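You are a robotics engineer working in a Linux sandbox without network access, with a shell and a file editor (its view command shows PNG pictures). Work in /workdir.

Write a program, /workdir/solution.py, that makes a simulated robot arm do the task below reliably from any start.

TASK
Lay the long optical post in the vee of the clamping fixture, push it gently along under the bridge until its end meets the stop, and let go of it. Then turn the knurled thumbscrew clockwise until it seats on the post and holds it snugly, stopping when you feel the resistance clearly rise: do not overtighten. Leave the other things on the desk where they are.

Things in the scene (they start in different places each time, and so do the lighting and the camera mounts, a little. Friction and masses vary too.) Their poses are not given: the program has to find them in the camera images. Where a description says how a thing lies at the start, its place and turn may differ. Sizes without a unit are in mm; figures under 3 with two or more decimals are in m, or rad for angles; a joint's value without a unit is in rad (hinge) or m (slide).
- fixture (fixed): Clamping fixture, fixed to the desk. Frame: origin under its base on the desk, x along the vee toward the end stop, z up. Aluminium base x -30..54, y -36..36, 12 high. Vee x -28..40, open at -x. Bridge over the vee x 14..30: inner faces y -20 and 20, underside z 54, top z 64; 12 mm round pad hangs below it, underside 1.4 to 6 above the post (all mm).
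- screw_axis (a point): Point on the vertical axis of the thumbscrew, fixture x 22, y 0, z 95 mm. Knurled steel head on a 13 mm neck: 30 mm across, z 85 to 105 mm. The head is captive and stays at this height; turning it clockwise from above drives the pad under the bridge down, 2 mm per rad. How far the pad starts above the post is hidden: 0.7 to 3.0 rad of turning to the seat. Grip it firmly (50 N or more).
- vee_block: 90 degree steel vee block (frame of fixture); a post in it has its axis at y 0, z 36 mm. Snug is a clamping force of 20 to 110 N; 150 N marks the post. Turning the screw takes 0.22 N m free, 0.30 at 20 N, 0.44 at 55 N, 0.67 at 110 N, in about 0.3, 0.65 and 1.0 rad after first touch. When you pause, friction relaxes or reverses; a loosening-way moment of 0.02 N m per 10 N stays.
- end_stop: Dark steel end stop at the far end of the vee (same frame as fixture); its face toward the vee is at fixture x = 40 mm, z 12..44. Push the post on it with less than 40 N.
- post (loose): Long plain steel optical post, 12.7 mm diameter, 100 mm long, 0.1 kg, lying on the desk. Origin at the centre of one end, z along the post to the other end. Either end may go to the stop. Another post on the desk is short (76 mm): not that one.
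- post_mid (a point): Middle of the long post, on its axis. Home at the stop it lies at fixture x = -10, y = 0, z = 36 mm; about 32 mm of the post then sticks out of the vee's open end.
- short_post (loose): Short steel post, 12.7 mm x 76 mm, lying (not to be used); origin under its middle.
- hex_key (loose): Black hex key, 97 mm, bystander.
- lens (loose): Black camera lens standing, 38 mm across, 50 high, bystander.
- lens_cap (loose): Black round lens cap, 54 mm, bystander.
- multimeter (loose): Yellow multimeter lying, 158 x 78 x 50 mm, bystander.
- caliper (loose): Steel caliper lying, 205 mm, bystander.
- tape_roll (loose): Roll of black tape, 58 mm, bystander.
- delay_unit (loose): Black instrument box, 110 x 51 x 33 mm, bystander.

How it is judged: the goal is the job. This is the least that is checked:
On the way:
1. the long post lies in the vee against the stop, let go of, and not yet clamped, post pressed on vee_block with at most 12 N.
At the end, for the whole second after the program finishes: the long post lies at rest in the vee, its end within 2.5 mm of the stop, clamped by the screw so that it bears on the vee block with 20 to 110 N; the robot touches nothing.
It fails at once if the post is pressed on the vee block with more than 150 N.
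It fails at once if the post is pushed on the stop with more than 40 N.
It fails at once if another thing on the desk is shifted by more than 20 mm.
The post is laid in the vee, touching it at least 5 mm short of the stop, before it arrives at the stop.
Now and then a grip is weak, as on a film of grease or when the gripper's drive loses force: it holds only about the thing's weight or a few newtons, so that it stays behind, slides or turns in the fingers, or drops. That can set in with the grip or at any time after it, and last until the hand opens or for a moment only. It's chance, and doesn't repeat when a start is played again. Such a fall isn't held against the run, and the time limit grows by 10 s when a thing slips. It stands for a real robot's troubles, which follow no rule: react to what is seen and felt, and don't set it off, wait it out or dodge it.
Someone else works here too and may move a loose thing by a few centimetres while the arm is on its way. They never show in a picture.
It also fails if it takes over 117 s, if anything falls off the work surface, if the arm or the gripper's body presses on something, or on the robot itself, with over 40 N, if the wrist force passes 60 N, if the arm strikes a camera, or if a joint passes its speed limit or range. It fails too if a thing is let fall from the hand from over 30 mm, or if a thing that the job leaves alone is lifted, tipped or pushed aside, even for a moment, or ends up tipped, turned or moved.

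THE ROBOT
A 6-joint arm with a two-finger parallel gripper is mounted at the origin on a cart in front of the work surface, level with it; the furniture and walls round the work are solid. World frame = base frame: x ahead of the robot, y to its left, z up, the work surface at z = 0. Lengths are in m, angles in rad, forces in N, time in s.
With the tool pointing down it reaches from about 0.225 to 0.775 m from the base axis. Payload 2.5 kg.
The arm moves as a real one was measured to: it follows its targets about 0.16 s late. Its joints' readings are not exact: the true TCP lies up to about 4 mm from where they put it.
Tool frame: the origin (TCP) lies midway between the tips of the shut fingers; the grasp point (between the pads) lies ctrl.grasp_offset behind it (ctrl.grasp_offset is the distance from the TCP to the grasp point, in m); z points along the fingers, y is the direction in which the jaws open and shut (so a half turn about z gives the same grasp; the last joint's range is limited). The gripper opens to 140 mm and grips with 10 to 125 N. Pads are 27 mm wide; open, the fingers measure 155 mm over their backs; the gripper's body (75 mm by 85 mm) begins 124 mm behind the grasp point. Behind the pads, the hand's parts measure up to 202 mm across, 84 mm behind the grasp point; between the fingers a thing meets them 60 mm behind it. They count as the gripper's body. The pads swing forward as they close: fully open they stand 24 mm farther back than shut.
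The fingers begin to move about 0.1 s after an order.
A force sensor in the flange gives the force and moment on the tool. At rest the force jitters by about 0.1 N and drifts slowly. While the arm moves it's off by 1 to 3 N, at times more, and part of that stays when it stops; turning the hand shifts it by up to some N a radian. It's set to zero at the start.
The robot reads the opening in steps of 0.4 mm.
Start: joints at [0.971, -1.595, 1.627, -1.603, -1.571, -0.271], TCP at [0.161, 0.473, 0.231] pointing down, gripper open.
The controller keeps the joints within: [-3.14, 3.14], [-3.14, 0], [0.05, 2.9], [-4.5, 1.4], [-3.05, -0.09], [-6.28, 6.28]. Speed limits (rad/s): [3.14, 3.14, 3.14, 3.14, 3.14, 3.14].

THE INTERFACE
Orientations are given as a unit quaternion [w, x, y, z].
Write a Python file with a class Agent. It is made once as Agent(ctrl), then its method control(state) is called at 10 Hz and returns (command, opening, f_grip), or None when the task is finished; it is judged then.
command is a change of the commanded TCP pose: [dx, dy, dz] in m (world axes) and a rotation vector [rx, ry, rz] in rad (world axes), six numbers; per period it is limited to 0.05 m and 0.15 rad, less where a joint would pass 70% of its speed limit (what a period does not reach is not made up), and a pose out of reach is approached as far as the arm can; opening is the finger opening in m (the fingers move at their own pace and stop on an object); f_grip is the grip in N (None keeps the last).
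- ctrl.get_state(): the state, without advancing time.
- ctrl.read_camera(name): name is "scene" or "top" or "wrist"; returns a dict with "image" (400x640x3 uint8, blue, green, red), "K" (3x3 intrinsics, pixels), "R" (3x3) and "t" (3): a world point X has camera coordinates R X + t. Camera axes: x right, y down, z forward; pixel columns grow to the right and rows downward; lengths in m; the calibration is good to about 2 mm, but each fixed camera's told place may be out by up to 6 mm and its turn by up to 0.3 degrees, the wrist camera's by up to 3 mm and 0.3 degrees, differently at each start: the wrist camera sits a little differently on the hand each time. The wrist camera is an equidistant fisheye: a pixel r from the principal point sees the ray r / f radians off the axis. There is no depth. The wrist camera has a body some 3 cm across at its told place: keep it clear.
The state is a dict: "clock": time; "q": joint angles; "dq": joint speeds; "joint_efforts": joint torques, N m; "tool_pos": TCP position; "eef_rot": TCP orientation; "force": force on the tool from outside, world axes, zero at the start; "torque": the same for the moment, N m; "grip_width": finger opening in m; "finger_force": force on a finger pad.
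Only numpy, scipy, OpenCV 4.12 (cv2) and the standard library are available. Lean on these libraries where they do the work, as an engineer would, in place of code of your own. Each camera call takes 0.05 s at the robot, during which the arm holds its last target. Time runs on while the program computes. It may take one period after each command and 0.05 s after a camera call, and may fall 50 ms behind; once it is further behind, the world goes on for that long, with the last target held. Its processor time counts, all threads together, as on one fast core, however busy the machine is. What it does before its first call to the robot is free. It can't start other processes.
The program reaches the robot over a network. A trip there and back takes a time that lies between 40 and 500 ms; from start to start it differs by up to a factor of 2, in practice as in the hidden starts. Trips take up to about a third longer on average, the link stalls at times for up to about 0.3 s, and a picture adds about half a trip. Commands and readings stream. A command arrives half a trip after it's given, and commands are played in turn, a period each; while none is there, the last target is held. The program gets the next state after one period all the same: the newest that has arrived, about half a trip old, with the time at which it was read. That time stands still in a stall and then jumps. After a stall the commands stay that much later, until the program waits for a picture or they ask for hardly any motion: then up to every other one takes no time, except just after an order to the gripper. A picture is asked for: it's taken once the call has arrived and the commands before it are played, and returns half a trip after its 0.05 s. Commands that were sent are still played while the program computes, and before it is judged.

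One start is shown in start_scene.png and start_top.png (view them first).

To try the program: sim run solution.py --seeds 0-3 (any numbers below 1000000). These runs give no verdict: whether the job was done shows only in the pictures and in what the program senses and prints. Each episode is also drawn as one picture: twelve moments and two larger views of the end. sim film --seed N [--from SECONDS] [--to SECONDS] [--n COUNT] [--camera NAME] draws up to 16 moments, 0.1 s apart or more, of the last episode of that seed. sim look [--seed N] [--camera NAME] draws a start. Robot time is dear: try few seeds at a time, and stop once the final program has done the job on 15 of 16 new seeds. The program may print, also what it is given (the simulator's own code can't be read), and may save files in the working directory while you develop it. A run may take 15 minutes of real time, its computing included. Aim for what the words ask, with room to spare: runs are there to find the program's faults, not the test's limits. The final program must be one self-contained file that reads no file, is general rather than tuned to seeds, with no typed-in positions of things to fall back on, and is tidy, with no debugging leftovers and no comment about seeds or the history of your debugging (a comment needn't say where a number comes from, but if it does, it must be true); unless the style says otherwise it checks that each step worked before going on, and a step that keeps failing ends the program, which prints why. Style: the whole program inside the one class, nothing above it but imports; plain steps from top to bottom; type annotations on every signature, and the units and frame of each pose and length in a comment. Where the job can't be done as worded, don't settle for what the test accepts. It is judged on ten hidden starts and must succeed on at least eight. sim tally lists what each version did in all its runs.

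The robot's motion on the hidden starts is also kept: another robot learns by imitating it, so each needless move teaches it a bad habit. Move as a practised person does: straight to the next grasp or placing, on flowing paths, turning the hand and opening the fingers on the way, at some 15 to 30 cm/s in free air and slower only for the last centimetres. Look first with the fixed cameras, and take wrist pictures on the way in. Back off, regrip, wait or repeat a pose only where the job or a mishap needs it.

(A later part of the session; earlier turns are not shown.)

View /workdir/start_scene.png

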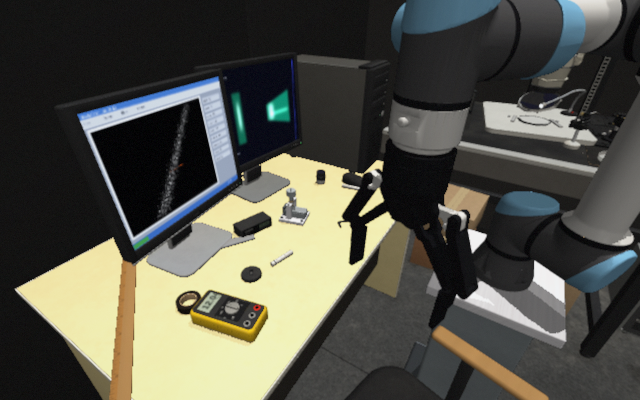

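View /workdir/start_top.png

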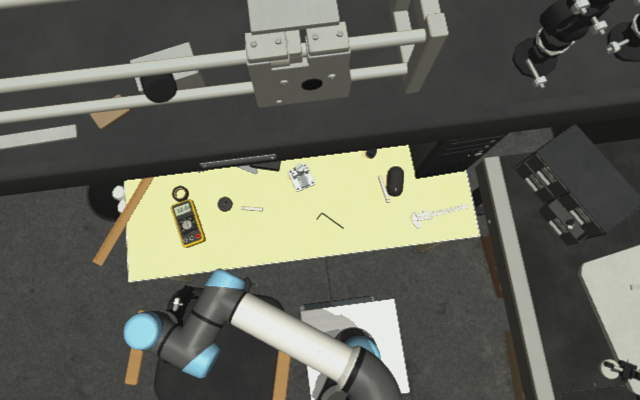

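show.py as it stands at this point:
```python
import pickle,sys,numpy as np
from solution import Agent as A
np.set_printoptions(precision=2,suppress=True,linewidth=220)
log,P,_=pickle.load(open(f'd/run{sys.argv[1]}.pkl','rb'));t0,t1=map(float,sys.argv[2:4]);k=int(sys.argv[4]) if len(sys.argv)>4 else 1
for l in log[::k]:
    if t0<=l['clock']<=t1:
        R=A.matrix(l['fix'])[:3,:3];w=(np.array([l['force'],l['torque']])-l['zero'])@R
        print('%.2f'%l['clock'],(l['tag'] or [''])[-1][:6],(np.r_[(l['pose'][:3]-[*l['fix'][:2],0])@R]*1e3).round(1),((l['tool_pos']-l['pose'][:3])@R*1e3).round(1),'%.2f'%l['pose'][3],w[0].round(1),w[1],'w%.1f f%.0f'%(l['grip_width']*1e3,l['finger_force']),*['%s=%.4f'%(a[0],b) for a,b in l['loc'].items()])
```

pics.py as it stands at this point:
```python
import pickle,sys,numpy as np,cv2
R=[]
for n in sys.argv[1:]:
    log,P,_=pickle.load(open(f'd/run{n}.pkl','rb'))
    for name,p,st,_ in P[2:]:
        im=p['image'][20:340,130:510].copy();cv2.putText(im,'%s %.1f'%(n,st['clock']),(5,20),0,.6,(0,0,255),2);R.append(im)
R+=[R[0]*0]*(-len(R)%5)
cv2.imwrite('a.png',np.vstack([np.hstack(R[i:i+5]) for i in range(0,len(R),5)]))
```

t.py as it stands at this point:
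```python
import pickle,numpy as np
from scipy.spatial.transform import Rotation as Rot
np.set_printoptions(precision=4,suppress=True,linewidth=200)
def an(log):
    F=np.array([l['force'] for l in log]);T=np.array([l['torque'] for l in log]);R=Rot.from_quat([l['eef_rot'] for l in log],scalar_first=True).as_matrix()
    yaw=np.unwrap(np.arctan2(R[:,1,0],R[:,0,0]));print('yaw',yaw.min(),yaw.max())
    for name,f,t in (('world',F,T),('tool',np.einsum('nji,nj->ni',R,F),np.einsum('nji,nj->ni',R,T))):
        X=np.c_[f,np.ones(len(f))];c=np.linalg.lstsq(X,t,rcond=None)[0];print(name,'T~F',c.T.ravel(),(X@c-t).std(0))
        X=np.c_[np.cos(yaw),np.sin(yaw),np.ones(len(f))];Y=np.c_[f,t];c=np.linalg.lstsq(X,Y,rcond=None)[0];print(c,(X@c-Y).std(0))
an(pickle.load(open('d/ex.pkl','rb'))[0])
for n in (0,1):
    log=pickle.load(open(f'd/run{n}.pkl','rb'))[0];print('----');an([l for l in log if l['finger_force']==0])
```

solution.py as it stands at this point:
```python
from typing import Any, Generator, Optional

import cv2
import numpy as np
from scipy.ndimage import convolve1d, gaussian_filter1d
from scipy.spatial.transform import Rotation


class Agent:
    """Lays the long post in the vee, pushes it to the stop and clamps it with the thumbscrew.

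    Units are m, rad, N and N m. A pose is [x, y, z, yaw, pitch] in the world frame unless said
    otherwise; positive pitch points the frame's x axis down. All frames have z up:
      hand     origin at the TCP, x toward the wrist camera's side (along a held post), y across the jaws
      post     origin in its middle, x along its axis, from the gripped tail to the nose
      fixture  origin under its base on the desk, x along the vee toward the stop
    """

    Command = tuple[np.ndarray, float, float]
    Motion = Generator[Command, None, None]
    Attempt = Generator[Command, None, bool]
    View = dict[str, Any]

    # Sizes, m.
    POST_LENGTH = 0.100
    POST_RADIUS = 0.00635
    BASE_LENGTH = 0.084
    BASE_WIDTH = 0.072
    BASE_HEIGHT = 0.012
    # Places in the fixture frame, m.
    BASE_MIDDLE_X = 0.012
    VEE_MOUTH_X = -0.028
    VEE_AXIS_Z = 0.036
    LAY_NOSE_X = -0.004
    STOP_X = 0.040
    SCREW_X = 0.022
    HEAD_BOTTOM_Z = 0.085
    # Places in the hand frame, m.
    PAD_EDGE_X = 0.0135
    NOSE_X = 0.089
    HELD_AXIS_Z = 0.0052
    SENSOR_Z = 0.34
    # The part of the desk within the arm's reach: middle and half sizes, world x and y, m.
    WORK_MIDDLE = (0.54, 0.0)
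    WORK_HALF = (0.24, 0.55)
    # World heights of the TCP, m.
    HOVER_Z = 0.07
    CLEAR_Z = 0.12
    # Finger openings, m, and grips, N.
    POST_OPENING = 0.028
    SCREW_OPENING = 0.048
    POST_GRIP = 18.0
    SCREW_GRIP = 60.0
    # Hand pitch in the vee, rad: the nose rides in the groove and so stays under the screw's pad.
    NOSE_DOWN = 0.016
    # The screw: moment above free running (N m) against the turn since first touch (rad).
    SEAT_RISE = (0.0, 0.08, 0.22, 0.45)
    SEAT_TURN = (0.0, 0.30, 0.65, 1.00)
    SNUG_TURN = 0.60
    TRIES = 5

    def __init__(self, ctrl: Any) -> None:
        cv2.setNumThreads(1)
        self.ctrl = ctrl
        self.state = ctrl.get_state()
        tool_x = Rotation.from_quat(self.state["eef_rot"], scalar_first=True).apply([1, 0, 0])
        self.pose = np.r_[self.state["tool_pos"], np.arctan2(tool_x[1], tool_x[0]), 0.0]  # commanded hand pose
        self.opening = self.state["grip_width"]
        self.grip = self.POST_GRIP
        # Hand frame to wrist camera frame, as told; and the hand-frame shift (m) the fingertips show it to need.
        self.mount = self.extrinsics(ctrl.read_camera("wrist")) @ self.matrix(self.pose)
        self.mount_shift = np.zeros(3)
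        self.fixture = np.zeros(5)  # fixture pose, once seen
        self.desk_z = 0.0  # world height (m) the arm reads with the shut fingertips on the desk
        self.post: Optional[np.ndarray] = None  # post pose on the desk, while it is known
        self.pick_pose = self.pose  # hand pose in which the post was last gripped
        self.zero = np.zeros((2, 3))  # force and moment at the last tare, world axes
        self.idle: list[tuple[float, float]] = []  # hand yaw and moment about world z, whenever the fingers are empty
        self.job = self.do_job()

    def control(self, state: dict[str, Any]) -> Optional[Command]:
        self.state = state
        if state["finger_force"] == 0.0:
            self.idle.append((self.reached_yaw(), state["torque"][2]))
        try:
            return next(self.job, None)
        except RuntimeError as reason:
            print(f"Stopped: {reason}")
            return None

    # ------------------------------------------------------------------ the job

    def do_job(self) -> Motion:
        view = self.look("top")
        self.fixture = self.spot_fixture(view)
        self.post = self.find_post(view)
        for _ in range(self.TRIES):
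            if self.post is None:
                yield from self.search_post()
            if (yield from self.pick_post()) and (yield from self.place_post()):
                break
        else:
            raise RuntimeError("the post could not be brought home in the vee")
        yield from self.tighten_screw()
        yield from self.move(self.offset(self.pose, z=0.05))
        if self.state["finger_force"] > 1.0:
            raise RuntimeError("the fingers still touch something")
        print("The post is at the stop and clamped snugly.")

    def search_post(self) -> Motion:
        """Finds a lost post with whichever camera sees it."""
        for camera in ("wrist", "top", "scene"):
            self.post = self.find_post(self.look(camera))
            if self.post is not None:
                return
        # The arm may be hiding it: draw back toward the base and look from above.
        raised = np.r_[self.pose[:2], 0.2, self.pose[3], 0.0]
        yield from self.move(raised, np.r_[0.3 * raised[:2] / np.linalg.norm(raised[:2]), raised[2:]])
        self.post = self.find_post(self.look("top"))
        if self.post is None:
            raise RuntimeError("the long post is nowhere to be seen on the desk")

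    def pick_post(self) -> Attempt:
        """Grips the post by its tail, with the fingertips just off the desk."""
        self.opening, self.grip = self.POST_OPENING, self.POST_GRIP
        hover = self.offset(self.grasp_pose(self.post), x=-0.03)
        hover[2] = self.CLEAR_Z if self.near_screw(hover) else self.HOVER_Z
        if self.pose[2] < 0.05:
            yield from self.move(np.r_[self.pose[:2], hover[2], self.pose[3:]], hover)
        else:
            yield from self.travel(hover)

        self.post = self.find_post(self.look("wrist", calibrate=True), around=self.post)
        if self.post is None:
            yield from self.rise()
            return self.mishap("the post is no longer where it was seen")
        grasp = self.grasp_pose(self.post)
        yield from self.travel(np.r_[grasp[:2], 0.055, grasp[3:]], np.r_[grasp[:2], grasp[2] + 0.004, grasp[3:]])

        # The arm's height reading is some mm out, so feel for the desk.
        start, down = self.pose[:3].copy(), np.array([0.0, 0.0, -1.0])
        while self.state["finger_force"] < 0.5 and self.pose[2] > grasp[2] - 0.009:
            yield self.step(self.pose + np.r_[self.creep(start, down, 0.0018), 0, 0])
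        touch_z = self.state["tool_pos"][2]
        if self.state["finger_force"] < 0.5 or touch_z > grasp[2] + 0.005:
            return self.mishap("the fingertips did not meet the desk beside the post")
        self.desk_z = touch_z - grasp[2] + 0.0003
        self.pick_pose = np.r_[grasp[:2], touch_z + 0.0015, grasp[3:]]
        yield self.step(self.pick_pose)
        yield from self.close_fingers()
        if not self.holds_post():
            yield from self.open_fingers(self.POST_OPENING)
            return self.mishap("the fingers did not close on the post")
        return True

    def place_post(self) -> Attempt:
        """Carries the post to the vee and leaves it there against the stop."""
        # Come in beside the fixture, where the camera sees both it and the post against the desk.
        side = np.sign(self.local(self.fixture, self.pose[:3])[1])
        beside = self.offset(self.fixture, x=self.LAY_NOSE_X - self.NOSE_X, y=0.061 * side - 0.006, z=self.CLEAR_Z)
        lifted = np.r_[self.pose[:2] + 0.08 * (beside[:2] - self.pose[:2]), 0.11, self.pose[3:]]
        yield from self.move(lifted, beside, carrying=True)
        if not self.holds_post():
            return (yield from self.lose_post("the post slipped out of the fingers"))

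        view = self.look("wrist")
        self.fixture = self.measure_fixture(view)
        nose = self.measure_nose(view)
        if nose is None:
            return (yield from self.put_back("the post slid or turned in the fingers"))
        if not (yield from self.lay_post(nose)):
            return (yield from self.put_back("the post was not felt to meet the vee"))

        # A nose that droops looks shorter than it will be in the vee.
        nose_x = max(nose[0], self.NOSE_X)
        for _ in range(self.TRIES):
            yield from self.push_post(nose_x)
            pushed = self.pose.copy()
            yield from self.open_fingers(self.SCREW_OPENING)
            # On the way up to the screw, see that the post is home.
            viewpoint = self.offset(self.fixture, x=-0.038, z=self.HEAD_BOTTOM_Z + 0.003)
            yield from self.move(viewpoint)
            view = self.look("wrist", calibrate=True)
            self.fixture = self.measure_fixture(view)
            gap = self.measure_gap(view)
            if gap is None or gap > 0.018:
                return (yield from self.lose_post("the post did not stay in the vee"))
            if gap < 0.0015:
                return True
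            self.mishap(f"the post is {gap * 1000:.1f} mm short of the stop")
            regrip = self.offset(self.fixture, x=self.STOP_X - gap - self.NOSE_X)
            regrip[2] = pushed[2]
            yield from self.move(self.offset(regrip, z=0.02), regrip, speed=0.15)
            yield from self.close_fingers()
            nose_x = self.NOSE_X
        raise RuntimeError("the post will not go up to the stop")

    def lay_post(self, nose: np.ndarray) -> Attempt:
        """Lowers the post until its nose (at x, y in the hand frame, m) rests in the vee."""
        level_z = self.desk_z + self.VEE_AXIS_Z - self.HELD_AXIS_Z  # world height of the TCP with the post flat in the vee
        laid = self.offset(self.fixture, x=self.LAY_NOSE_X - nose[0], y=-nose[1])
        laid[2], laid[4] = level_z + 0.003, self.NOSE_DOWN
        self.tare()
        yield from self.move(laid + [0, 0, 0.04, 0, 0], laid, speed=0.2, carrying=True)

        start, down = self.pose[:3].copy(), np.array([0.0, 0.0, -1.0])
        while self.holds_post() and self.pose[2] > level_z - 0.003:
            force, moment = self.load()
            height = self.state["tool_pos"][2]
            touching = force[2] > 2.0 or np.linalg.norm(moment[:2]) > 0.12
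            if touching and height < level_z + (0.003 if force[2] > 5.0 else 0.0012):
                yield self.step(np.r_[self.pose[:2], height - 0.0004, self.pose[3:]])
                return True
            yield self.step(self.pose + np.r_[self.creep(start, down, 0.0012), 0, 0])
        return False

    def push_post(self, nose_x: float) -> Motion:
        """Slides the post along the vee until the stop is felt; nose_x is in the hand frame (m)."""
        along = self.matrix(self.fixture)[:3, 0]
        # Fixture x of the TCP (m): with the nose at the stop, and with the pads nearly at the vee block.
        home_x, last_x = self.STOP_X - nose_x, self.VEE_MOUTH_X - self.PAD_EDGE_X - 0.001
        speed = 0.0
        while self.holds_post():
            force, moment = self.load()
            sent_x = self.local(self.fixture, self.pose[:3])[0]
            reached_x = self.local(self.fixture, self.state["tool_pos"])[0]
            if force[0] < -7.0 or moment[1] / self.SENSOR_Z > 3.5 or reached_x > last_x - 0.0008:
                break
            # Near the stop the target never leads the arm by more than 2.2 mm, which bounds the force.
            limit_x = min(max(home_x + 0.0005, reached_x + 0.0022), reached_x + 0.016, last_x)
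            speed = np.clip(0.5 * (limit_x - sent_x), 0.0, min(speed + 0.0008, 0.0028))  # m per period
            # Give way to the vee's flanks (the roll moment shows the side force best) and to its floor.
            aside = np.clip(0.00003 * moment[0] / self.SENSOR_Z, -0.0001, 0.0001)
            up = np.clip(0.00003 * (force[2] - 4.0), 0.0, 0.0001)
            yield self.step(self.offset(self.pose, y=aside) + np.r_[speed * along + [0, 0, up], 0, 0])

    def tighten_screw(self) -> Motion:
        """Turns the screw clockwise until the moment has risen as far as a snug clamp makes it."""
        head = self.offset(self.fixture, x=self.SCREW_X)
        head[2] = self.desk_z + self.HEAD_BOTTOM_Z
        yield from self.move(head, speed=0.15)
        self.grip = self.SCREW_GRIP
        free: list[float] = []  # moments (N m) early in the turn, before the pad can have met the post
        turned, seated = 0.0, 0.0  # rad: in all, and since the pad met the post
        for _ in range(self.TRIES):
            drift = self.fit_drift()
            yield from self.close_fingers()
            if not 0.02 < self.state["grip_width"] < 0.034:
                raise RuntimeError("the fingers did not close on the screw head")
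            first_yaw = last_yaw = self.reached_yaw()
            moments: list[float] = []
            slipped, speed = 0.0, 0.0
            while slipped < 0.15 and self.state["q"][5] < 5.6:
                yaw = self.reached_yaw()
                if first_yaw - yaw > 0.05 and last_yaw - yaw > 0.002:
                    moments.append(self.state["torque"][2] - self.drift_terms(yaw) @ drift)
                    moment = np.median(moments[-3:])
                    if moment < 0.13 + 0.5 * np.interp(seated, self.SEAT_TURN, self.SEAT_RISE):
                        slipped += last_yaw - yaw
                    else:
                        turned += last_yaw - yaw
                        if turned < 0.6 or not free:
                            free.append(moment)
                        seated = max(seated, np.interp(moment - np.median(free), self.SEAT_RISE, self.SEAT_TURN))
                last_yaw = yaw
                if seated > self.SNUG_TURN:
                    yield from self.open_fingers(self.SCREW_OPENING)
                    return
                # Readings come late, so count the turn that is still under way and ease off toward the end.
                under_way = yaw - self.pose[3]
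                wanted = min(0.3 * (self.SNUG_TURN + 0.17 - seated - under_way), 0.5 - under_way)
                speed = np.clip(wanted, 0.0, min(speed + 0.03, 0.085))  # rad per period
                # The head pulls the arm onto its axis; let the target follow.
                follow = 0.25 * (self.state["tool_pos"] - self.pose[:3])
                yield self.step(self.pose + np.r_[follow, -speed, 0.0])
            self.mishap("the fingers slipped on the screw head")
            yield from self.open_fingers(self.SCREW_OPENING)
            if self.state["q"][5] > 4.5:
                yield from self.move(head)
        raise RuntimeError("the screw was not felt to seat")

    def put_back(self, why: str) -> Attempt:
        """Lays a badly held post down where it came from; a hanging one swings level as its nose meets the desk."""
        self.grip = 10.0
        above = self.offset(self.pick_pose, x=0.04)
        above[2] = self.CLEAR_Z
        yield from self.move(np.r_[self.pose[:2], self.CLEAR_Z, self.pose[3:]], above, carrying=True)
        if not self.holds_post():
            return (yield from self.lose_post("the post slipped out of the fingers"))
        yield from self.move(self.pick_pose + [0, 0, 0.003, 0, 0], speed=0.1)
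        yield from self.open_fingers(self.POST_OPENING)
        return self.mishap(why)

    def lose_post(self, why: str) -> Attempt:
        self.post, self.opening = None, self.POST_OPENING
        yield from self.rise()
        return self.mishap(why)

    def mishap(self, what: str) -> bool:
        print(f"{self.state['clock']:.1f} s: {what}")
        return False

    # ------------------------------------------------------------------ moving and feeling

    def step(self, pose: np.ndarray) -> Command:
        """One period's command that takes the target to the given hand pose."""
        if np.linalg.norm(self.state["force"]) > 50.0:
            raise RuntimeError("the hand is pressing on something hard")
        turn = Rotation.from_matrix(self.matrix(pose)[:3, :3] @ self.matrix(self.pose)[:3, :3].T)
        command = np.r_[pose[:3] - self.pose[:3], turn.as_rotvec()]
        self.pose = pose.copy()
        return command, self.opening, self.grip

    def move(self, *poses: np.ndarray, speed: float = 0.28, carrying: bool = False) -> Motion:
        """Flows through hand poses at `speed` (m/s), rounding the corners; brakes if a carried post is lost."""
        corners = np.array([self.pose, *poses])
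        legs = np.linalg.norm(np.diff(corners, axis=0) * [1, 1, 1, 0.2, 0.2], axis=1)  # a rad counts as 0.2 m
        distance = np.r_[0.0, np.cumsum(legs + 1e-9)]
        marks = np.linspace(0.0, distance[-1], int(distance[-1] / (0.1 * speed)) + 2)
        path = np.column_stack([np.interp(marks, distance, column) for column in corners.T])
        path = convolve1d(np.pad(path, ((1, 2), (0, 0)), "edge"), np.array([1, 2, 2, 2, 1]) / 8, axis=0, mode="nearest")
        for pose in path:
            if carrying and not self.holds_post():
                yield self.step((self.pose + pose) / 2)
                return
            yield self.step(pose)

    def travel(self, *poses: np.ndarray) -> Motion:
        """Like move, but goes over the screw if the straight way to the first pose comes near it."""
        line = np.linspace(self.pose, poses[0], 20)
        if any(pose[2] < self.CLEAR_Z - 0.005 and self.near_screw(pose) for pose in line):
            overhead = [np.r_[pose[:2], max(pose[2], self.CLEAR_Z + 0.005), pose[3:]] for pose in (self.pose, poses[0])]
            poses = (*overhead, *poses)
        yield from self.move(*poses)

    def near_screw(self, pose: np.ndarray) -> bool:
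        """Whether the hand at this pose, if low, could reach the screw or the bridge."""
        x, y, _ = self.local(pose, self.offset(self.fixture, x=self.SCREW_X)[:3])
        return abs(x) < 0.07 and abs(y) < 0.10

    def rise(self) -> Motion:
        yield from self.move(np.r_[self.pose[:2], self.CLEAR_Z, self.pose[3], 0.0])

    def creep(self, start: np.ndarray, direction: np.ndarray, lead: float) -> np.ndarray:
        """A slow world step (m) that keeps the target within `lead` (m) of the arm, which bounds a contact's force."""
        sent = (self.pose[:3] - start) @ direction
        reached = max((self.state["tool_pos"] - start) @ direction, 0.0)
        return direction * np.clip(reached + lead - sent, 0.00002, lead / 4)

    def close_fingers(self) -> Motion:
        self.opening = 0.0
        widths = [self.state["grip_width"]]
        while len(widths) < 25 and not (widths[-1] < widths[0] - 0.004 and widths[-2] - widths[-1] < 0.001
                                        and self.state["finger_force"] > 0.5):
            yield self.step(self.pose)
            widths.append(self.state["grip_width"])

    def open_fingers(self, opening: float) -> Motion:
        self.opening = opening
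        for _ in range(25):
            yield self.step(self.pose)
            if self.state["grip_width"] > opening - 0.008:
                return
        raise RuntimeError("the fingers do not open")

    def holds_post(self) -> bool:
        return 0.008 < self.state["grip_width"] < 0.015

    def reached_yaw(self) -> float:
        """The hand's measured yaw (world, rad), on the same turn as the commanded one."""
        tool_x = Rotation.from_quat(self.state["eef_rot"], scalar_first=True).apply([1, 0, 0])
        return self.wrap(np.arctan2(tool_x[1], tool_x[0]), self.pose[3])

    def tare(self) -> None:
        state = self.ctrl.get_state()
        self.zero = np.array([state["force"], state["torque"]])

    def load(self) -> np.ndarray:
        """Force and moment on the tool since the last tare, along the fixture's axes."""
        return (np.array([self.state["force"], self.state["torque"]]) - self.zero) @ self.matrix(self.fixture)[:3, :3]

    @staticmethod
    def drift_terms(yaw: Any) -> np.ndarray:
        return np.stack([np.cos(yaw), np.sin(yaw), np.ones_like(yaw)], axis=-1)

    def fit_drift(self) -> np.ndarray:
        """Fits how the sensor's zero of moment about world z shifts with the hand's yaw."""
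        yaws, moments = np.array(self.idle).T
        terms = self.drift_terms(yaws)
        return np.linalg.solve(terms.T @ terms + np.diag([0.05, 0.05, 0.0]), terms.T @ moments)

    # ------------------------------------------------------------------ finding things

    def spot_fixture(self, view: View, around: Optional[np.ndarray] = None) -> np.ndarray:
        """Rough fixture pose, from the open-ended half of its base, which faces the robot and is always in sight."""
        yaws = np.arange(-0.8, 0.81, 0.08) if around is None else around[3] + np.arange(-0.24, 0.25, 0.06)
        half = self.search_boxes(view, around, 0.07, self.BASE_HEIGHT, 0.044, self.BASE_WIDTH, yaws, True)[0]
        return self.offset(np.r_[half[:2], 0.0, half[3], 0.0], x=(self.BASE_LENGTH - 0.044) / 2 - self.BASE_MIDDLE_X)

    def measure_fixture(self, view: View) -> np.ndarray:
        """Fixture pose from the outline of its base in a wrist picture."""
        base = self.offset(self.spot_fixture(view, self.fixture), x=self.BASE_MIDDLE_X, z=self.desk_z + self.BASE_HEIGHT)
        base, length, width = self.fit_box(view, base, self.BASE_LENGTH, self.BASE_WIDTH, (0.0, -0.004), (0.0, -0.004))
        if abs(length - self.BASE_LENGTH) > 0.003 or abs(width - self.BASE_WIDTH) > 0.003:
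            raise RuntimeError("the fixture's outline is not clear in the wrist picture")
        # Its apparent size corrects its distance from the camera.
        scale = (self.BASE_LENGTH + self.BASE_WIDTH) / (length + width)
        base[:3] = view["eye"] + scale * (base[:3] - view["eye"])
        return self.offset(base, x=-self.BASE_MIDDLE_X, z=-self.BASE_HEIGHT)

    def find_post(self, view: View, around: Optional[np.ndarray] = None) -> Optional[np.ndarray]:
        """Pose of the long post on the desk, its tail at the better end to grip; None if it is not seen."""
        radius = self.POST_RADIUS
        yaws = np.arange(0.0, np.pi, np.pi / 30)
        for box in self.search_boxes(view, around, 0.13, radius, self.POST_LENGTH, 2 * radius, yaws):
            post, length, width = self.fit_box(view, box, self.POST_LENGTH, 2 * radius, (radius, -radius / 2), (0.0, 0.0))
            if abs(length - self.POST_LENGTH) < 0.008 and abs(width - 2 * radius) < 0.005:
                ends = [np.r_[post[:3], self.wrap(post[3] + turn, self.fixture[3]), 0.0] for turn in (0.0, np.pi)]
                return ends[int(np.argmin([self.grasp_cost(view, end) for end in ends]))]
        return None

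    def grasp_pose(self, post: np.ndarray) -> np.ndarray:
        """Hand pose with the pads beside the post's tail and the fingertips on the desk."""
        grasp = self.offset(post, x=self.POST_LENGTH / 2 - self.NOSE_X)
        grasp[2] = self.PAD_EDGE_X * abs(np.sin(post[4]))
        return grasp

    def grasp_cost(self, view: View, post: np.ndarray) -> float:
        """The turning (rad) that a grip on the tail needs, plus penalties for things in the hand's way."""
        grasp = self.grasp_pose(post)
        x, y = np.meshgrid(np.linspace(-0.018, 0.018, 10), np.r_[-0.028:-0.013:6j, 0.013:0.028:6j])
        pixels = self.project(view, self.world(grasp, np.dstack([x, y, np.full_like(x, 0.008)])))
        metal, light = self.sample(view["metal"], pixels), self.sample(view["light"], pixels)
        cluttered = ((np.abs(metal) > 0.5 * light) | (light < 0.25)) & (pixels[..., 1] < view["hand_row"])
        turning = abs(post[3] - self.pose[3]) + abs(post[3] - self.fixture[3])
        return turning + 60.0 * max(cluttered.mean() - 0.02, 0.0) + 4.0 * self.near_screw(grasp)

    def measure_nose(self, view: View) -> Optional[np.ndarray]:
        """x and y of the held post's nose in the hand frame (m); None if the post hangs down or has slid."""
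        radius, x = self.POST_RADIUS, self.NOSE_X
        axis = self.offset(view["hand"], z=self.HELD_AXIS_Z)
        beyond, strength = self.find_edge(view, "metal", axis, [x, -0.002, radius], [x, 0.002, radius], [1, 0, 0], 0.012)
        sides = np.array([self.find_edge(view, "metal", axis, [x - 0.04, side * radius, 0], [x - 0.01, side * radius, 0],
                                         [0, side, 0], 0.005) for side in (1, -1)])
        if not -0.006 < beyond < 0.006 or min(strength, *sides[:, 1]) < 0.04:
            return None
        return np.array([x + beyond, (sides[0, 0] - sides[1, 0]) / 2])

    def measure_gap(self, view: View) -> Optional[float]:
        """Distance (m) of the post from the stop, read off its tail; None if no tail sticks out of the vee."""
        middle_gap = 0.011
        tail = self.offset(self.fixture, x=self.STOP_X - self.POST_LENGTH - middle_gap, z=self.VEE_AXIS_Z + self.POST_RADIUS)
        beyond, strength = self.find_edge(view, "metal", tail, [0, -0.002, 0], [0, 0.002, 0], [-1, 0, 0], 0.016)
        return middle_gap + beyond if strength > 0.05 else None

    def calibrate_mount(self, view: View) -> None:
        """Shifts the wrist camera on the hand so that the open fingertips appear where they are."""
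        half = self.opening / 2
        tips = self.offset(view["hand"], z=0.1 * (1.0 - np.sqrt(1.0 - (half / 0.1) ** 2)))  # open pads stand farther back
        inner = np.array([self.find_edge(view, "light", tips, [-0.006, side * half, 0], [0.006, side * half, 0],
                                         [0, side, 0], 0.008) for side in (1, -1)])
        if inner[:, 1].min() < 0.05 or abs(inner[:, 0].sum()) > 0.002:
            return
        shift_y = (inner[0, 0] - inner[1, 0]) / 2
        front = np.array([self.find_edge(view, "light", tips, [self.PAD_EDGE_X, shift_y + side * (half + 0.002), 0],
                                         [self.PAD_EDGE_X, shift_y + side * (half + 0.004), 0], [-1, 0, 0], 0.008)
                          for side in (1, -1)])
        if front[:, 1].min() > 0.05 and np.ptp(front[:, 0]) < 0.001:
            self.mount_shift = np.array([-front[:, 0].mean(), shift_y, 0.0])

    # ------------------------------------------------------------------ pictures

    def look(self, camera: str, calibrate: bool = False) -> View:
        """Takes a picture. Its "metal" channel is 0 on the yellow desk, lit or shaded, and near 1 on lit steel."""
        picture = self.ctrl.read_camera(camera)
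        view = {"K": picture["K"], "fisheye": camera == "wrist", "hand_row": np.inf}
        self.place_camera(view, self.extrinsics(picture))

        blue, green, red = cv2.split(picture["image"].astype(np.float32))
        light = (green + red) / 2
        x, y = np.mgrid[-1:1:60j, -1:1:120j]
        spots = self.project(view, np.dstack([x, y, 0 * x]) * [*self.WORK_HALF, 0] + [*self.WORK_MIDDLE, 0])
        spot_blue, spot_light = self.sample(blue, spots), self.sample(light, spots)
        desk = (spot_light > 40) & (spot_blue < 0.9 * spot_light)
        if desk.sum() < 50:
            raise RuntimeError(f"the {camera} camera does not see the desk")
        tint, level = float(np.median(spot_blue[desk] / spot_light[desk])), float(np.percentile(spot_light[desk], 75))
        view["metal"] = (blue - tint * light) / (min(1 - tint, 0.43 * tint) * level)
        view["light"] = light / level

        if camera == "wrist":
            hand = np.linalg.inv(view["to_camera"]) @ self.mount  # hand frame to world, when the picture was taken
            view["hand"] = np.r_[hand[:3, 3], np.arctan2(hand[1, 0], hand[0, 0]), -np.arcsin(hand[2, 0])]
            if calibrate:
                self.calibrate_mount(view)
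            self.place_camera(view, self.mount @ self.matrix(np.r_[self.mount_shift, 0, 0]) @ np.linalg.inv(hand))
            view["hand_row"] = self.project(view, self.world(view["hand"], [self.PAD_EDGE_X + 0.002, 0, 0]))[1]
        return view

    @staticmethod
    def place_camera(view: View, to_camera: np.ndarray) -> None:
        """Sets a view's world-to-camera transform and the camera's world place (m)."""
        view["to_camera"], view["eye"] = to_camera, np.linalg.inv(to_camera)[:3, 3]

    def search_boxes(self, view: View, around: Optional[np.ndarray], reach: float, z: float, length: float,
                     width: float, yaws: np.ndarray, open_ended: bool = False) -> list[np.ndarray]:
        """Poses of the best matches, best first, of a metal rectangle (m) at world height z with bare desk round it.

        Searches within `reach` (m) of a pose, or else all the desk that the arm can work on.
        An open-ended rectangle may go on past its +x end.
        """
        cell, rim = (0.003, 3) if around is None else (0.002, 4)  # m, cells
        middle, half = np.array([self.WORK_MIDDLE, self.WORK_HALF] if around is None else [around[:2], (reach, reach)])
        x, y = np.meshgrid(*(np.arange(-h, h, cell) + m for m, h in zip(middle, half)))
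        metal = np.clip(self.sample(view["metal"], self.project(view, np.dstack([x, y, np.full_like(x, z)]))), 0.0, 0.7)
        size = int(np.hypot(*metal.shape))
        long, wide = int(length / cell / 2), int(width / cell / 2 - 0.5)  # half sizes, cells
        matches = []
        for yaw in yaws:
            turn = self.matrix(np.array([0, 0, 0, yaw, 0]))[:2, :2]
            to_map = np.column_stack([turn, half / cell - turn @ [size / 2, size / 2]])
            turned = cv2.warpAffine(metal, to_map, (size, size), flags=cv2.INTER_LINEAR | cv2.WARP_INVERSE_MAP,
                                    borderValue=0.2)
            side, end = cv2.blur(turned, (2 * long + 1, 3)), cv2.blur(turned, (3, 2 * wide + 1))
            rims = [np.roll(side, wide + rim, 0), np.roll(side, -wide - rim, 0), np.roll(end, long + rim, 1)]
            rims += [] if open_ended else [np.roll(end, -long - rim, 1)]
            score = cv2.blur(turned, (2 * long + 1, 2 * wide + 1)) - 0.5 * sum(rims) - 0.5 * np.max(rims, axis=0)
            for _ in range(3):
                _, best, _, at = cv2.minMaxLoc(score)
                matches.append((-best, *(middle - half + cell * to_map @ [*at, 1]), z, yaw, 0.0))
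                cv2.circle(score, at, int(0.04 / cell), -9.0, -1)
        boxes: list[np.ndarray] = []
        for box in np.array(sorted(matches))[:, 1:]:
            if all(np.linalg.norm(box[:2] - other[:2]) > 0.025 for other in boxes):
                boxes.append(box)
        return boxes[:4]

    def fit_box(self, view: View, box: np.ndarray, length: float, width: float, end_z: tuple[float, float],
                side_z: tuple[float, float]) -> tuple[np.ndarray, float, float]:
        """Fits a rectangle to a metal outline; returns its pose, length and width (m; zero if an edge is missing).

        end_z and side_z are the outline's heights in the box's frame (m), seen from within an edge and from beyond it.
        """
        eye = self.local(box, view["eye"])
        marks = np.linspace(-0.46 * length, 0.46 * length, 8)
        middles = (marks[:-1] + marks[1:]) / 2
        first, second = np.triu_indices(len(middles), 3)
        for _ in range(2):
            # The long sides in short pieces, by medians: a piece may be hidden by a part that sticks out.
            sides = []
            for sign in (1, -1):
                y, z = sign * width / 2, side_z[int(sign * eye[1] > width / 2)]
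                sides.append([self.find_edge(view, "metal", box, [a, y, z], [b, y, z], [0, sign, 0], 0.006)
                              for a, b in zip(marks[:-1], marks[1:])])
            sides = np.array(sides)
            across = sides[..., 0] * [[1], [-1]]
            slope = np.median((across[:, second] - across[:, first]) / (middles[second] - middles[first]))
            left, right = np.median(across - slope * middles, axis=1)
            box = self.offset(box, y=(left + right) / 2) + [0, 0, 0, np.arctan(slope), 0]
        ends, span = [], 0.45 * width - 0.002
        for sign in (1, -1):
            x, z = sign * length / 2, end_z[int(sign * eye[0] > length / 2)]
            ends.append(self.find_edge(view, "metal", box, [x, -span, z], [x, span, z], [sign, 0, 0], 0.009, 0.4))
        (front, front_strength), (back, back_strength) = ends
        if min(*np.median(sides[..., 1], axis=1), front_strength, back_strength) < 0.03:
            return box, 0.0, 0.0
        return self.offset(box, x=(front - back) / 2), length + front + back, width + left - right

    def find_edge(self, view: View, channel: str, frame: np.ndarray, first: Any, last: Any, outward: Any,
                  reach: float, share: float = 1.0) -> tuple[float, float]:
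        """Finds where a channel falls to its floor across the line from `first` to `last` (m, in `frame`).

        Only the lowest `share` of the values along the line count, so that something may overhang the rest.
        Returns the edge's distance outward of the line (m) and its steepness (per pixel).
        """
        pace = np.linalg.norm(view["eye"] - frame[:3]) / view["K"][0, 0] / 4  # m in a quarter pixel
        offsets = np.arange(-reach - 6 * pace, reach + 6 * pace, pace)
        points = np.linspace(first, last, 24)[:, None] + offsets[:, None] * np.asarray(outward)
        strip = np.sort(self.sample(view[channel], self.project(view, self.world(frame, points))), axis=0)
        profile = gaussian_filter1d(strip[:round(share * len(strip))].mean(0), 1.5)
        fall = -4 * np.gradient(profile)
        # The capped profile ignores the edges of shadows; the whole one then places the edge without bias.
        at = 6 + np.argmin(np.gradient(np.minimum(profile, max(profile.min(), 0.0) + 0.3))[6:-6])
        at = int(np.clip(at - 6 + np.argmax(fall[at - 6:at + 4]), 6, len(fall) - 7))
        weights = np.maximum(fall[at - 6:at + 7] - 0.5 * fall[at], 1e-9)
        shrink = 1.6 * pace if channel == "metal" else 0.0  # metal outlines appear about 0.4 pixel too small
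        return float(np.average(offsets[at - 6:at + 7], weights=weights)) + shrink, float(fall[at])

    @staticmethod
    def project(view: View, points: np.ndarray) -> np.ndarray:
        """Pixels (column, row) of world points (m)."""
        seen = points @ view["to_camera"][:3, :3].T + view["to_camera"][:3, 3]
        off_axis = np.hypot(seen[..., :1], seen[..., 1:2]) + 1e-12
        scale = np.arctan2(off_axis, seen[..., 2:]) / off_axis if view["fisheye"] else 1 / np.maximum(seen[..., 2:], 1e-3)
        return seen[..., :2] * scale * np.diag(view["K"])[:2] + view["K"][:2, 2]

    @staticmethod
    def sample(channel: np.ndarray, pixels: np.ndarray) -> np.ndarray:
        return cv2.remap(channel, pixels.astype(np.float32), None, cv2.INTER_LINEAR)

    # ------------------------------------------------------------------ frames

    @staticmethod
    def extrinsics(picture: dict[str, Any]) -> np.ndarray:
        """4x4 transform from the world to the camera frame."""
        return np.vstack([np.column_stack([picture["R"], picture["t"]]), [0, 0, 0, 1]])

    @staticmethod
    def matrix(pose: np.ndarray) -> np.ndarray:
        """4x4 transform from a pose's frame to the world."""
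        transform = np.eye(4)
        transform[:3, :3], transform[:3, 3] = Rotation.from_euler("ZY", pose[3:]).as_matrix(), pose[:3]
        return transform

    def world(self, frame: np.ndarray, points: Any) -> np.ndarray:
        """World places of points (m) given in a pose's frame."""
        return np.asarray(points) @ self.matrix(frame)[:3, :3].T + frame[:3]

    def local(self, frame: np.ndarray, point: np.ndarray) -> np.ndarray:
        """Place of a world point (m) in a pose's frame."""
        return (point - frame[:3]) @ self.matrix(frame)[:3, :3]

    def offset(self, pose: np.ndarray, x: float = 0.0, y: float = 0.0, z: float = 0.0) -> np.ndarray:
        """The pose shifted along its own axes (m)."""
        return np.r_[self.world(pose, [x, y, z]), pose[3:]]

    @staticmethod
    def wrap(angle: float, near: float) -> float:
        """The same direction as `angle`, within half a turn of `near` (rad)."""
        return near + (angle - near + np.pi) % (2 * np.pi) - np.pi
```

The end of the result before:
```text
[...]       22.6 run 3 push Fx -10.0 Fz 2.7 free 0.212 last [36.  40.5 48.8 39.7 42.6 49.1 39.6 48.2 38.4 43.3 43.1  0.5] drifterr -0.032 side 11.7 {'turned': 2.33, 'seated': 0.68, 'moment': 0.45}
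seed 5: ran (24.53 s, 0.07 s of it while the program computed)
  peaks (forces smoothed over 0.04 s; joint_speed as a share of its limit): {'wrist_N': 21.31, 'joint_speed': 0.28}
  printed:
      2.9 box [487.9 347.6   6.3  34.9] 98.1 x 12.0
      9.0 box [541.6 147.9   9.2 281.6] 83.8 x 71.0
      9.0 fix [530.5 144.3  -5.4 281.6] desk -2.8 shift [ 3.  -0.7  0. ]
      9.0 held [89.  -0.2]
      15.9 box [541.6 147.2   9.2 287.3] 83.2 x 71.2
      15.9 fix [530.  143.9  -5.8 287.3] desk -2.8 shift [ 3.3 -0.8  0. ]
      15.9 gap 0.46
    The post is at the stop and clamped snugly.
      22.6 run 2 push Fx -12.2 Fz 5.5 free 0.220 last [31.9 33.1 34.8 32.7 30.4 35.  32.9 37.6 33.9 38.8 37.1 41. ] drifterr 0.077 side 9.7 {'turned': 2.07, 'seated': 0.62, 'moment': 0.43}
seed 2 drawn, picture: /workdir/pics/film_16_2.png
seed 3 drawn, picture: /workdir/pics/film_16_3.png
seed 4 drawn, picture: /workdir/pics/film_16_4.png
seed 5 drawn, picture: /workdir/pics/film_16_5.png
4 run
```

```bash
cd /workdir; python3 show.py 5 4.6 8.6; python3 pics.py 2 3 4 5; sed -i "s/n=len(\[f for f in os.listdir('d') if f.startswith('run')\])/n=int(time.time()*10)%1000000/" wrap.txt
cat > t.py <<'E'
import pickle,numpy as np,glob
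from scipy.spatial.transform import Rotation as Rot
np.set_printoptions(precision=3,suppress=True,linewidth=200)
for f in sorted(glob.glob('d/run*.pkl')):
    log=pickle.load(open(f,'rb'))[0]
    R=Rot.from_quat([l['eef_rot'] for l in log],scalar_first=True).as_matrix();yaw=np.unwrap(np.arctan2(R[:,1,0],R[:,0,0]))
    T=np.array([l['torque'][2] for l in log]);idle=np.array([l['finger_force']==0 for l in log]);X=np.c_[np.cos(yaw),np.sin(yaw),np.ones(len(yaw))]
    sc=np.array(['tighten_screw' in l['tag'] and l['finger_force']>30 for l in log]);i0=np.argmax(sc)
    c=np.linalg.lstsq(X[idle],T[idle],rcond=None)[0];print(f,c,'res',(X@c-T)[idle].std().round(4),'pre range',yaw[:i0].min().round(2),yaw[:i0].max().round(2))
    tr=yaw[i0]-yaw;e=T-X@c
    print('  ',np.array([np.median(e[sc&(tr>a)&(tr<a+.2)]) for a in np.arange(.05,tr[sc].max(),.2)]))
    pre=idle&(np.arange(len(T))<i0)
    for lam in (.002,.01,.05):
        cc=np.linalg.solve(X[pre].T@X[pre]+np.diag([lam,lam,0]),X[pre].T@T[pre]);print('    ',lam,round(X[-1]@(c-cc),3),end='')
    print()
E
python3 t.py
```

View /workdir/a.png

```text
4.66 pick_p [-274.1    3.5    1.7] [0.  0.  1.3] 0.73 [ 0.  -0.5  1.1] [ 0.01 -0.   -0.  ] w27.9 f0
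4.73 pick_p [-274.1    3.5    1.3] [ 0.  -0.   1.4] 0.73 [ 0.4 -0.5  1.2] [ 0.   -0.01 -0.  ] w27.9 f0
4.73 pick_p [-274.1    3.5    0.9] [ 0.  -0.   1.8] 0.73 [ 0.4 -0.5  1.2] [ 0.   -0.01 -0.  ] w27.9 f0
4.95 pick_p [-274.1    3.5    0.4] [0.  0.  1.8] 0.73 [ 0.1 -0.4  0.8] [ 0.   -0.01 -0.01] w27.9 f0
5.05 pick_p [-274.1    3.5    0.4] [-0.   0.   1.8] 0.73 [ 0.1 -0.6  0.9] [ 0.01 -0.01 -0.  ] w27.9 f0
5.15 pick_p [-274.1    3.5    0.3] [0.  0.  1.8] 0.73 [ 0.2 -0.8  0.8] [ 0. -0. -0.] w27.9 f0
5.22 pick_p [-274.1    3.5    0. ] [0.  0.  1.8] 0.73 [-0.1 -0.8  0.6] [ 0.01 -0.01 -0.  ] w27.9 f0
5.33 pick_p [-274.1    3.5   -0.4] [0.  0.  1.8] 0.73 [ 0.2 -0.7  0.9] [ 0.01 -0.01 -0.  ] w27.9 f0
5.45 pick_p [-274.1    3.5   -0.8] [0.  0.  1.7] 0.73 [ 0.  -0.8  0.9] [-0.   -0.01 -0.  ] w27.9 f0
5.56 pick_p [-274.1    3.5   -1.3] [0.  0.  1.8] 0.73 [-0.5 -0.6  1.1] [ 0.01 -0.02 -0.01] w27.9 f0
5.66 pick_p [-274.1    3.5   -1.5] [0.  0.  1.8] 0.73 [-0.2 -0.7  0.9] [ 0.01 -0.01 -0.01] w27.9 f0
5.74 pick_p [-274.1    3.5   -1.7] [0.  0.  1.8] 0.73 [-0.2 -0.7  1.1] [ 0.   -0.01 -0.01] w27.9 f0
5.84 pick_p [-274.1    3.5   -2. ] [0.  0.  1.8] 0.73 [-0.2 -0.8  1.2] [ 0.   -0.02 -0.02] w27.9 f0
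5.94 pick_p [-274.1    3.5   -2.5] [ 0.  -0.   1.8] 0.73 [-0.6 -0.7  1.1] [ 0.01 -0.01 -0.02] w27.9 f0
6.05 pick_p [-274.1    3.5   -2.9] [0.  0.  1.8] 0.73 [-0.8 -0.7  1.1] [ 0.   -0.01 -0.01] w27.9 f0
6.16 pick_p [-274.1    3.5   -3.2] [0.1 0.  1.8] 0.73 [-0.4 -0.5  0.9] [ 0.   -0.01 -0.01] w27.9 f0
6.25 pick_p [-274.1    3.5   -3.5] [0.  0.  1.8] 0.73 [-0.1 -0.9  0.7] [ 0.01 -0.01 -0.01] w27.9 f0
6.31 pick_p [-274.1    3.5   -3.6] [0.  0.  1.8] 0.73 [-0.2 -0.7  0.7] [ 0.01 -0.   -0.01] w27.9 f0
6.45 pick_p [-274.1    3.5   -4.1] [0.  0.  1.7] 0.73 [-0.1 -0.9  1. ] [ 0.01 -0.01 -0.01] w27.9 f0
6.54 pick_p [-274.1    3.5   -4.5] [0.  0.  1.8] 0.73 [ 0.  -1.   0.7] [ 0.01 -0.01 -0.02] w27.9 f0
6.65 pick_p [-274.1    3.5   -1.4] [ 0.1  0.  -1.5] 0.73 [-5.  -2.9 13.1] [-0.5   1.76  0.06] w27.9 f6
6.76 close_ [-274.1    3.5   -1.4] [ 0.1  0.  -1.5] 0.73 [-7.8 -4.  20.5] [-0.84  2.9   0.09] w27.9 f10
6.85 close_ [-274.1    3.5   -1.4] [ 0.2  0.  -1.6] 0.73 [-10.8  -5.3  28.6] [-1.18  4.03  0.13] w27.9 f14
6.96 close_ [-274.1    3.5   -1.4] [ 0.3  0.1 -1.7] 0.73 [-16.2  -6.9  41.9] [-1.76  6.01  0.19] w27.9 f21
7.06 close_ [-274.1    3.5   -1.4] [ 0.1  0.  -1.5] 0.73 [-5.9 -3.2 11.7] [-0.71  2.11  0.06] w27.9 f6
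7.16 close_ [-274.1    3.5   -1.4] [ 0.1  0.  -0.7] 0.73 [-0.5 -0.9  0.6] [ 0.01 -0.01 -0.01] w22.0 f0
7.26 close_ [-274.1    3.5   -1.4] [ 0.   0.  -0.2] 0.73 [-0.7 -1.  -0.4] [ 0.02 -0.02 -0.03] w11.0 f20
7.36 move [-273.7    3.7    1.9] [-0.5 -0.1 -3.4] 0.73 [-0.8 -0.8 -0.5] [ 0.   -0.02 -0.02] w11.0 f20
7.42 move [-272.4    4.    11.8] [ -1.7  -0.5 -13.3] 0.73 [-0.5 -0.7 -0.8] [ 0.01 -0.02 -0.02] w11.0 f20
7.55 move [-270.2    4.6   28.4] [ -3.9  -1.1 -29.8] 0.73 [-0.6 -0.7 -0.6] [-0.   -0.01 -0.02] w11.0 f20
7.63 move [-267.2    5.5   51.5] [ -6.9  -2.  -52.9] 0.73 [-0.7 -0.8 -0.8] [ 0.   -0.01 -0.01] w11.0 f20
7.76 move [-262.5    6.9   75.4] [-11.7  -3.3 -76.1] 0.72 [-1.2 -0.9 -1.1] [ 0.03  0.03 -0.01] w11.0 f20
7.86 move [-254.7    9.1   93.7] [-19.1  -5.4 -90.6] 0.69 [-1.4 -1.5 -1.5] [ 0.04  0.04 -0.01] w11.8 f10
7.95 move [-243.5   12.3  105.6] [-29.2  -8.3 -94.3] 0.64 [-1.3 -1.6 -1.8] [ 0.04  0.05 -0.01] w11.8 f9
8.02 move [-236.2   14.3  108.4] [-35.1 -10.  -87.9] 0.60 [-0.3 -1.1 -0.6] [ 0.    0.02 -0.02] w2.4 f0
8.14 move [-236.2   14.3  109.8] [-31.3  -8.9 -65.3] 0.60 [-0.7 -1.1 -0.2] [ 0.02  0.03 -0.01] w0.0 f0
8.26 move [-236.2   14.3  112.7] [-25.5  -7.2 -42.8] 0.60 [-0.6 -0.7 -0.9] [ 0.01  0.04 -0.02] w0.0 f0
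8.31 move [-236.2   14.3  115.6] [-22.1  -6.3 -35.9] 0.60 [-1.2 -0.3 -0.7] [ 0.01  0.08 -0.01] w0.0 f0
8.46 move [-236.2   14.3  118.5] [ -9.2  -2.6 -18.1] 0.60 [ 1.4 -1.2  0.3] [ 0.03 -0.01 -0.01] w0.0 f0
8.56 move [-236.2   14.3  120. ] [ -3.1  -0.9 -13.7] 0.60 [-0.1 -1.2 -0.7] [ 0.04 -0.09 -0.03] w5.9 f0
d/run0.pkl [-0.003  0.06  -0.055] res 0.004 pre range -0.33 1.44
   [0.203 0.207 0.215 0.219 0.228 0.224 0.227 0.233 0.238 0.234 0.234 0.23  0.231 0.233 0.259 0.283 0.304 0.321 0.366 0.354 0.418 0.398]
     0.002 -0.003     0.01 -0.004     0.05 -0.004
d/run1.pkl [ 0.044  0.062 -0.068] res 0.005 pre range 0.25 1.24
   [0.208 0.212 0.222 0.223 0.224 0.23  0.232 0.241 0.245 0.242 0.249 0.246 0.017 0.269 0.304 0.338 0.374 0.345 0.433]
     0.002 0.032     0.01 0.019     0.05 -0.021
d/run2.pkl [ 0.037  0.108 -0.109] res 0.0127 pre range 0.03 1.24
   [0.221 0.215 0.235 0.23  0.227 0.226 0.241 0.287 0.309 0.341 0.38 ]
     0.002 0.128     0.01 0.12     0.05 0.086
d/run3.pkl [-0.002  0.037 -0.034] res 0.0041 pre range -0.32 1.24
   [0.206 0.221 0.233 0.246 0.259 0.296 0.338 0.366 0.405 0.382 0.4   0.429 0.43 ]
     0.002 -0.034     0.01 -0.033     0.05 -0.033
d/run4.pkl [-0.01   0.008 -0.004] res 0.0041 pre range 0.06 2.2
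   [0.205 0.21  0.221 0.225 0.258 0.287 0.317 0.344 0.372 0.362 0.436]
     0.002 0.001     0.01 0.001     0.05 0.001
d/run5.pkl [-0.023  0.011 -0.003] res 0.0059 pre range -0.28 1.24
   [0.221 0.221 0.227 0.23  0.24  0.245 0.243 0.252 0.256 0.263 0.296 0.321 0.339 0.354 0.362 0.419 0.464]
     0.002 -0.002     0.01 -0.002     0.05 -0.001
```

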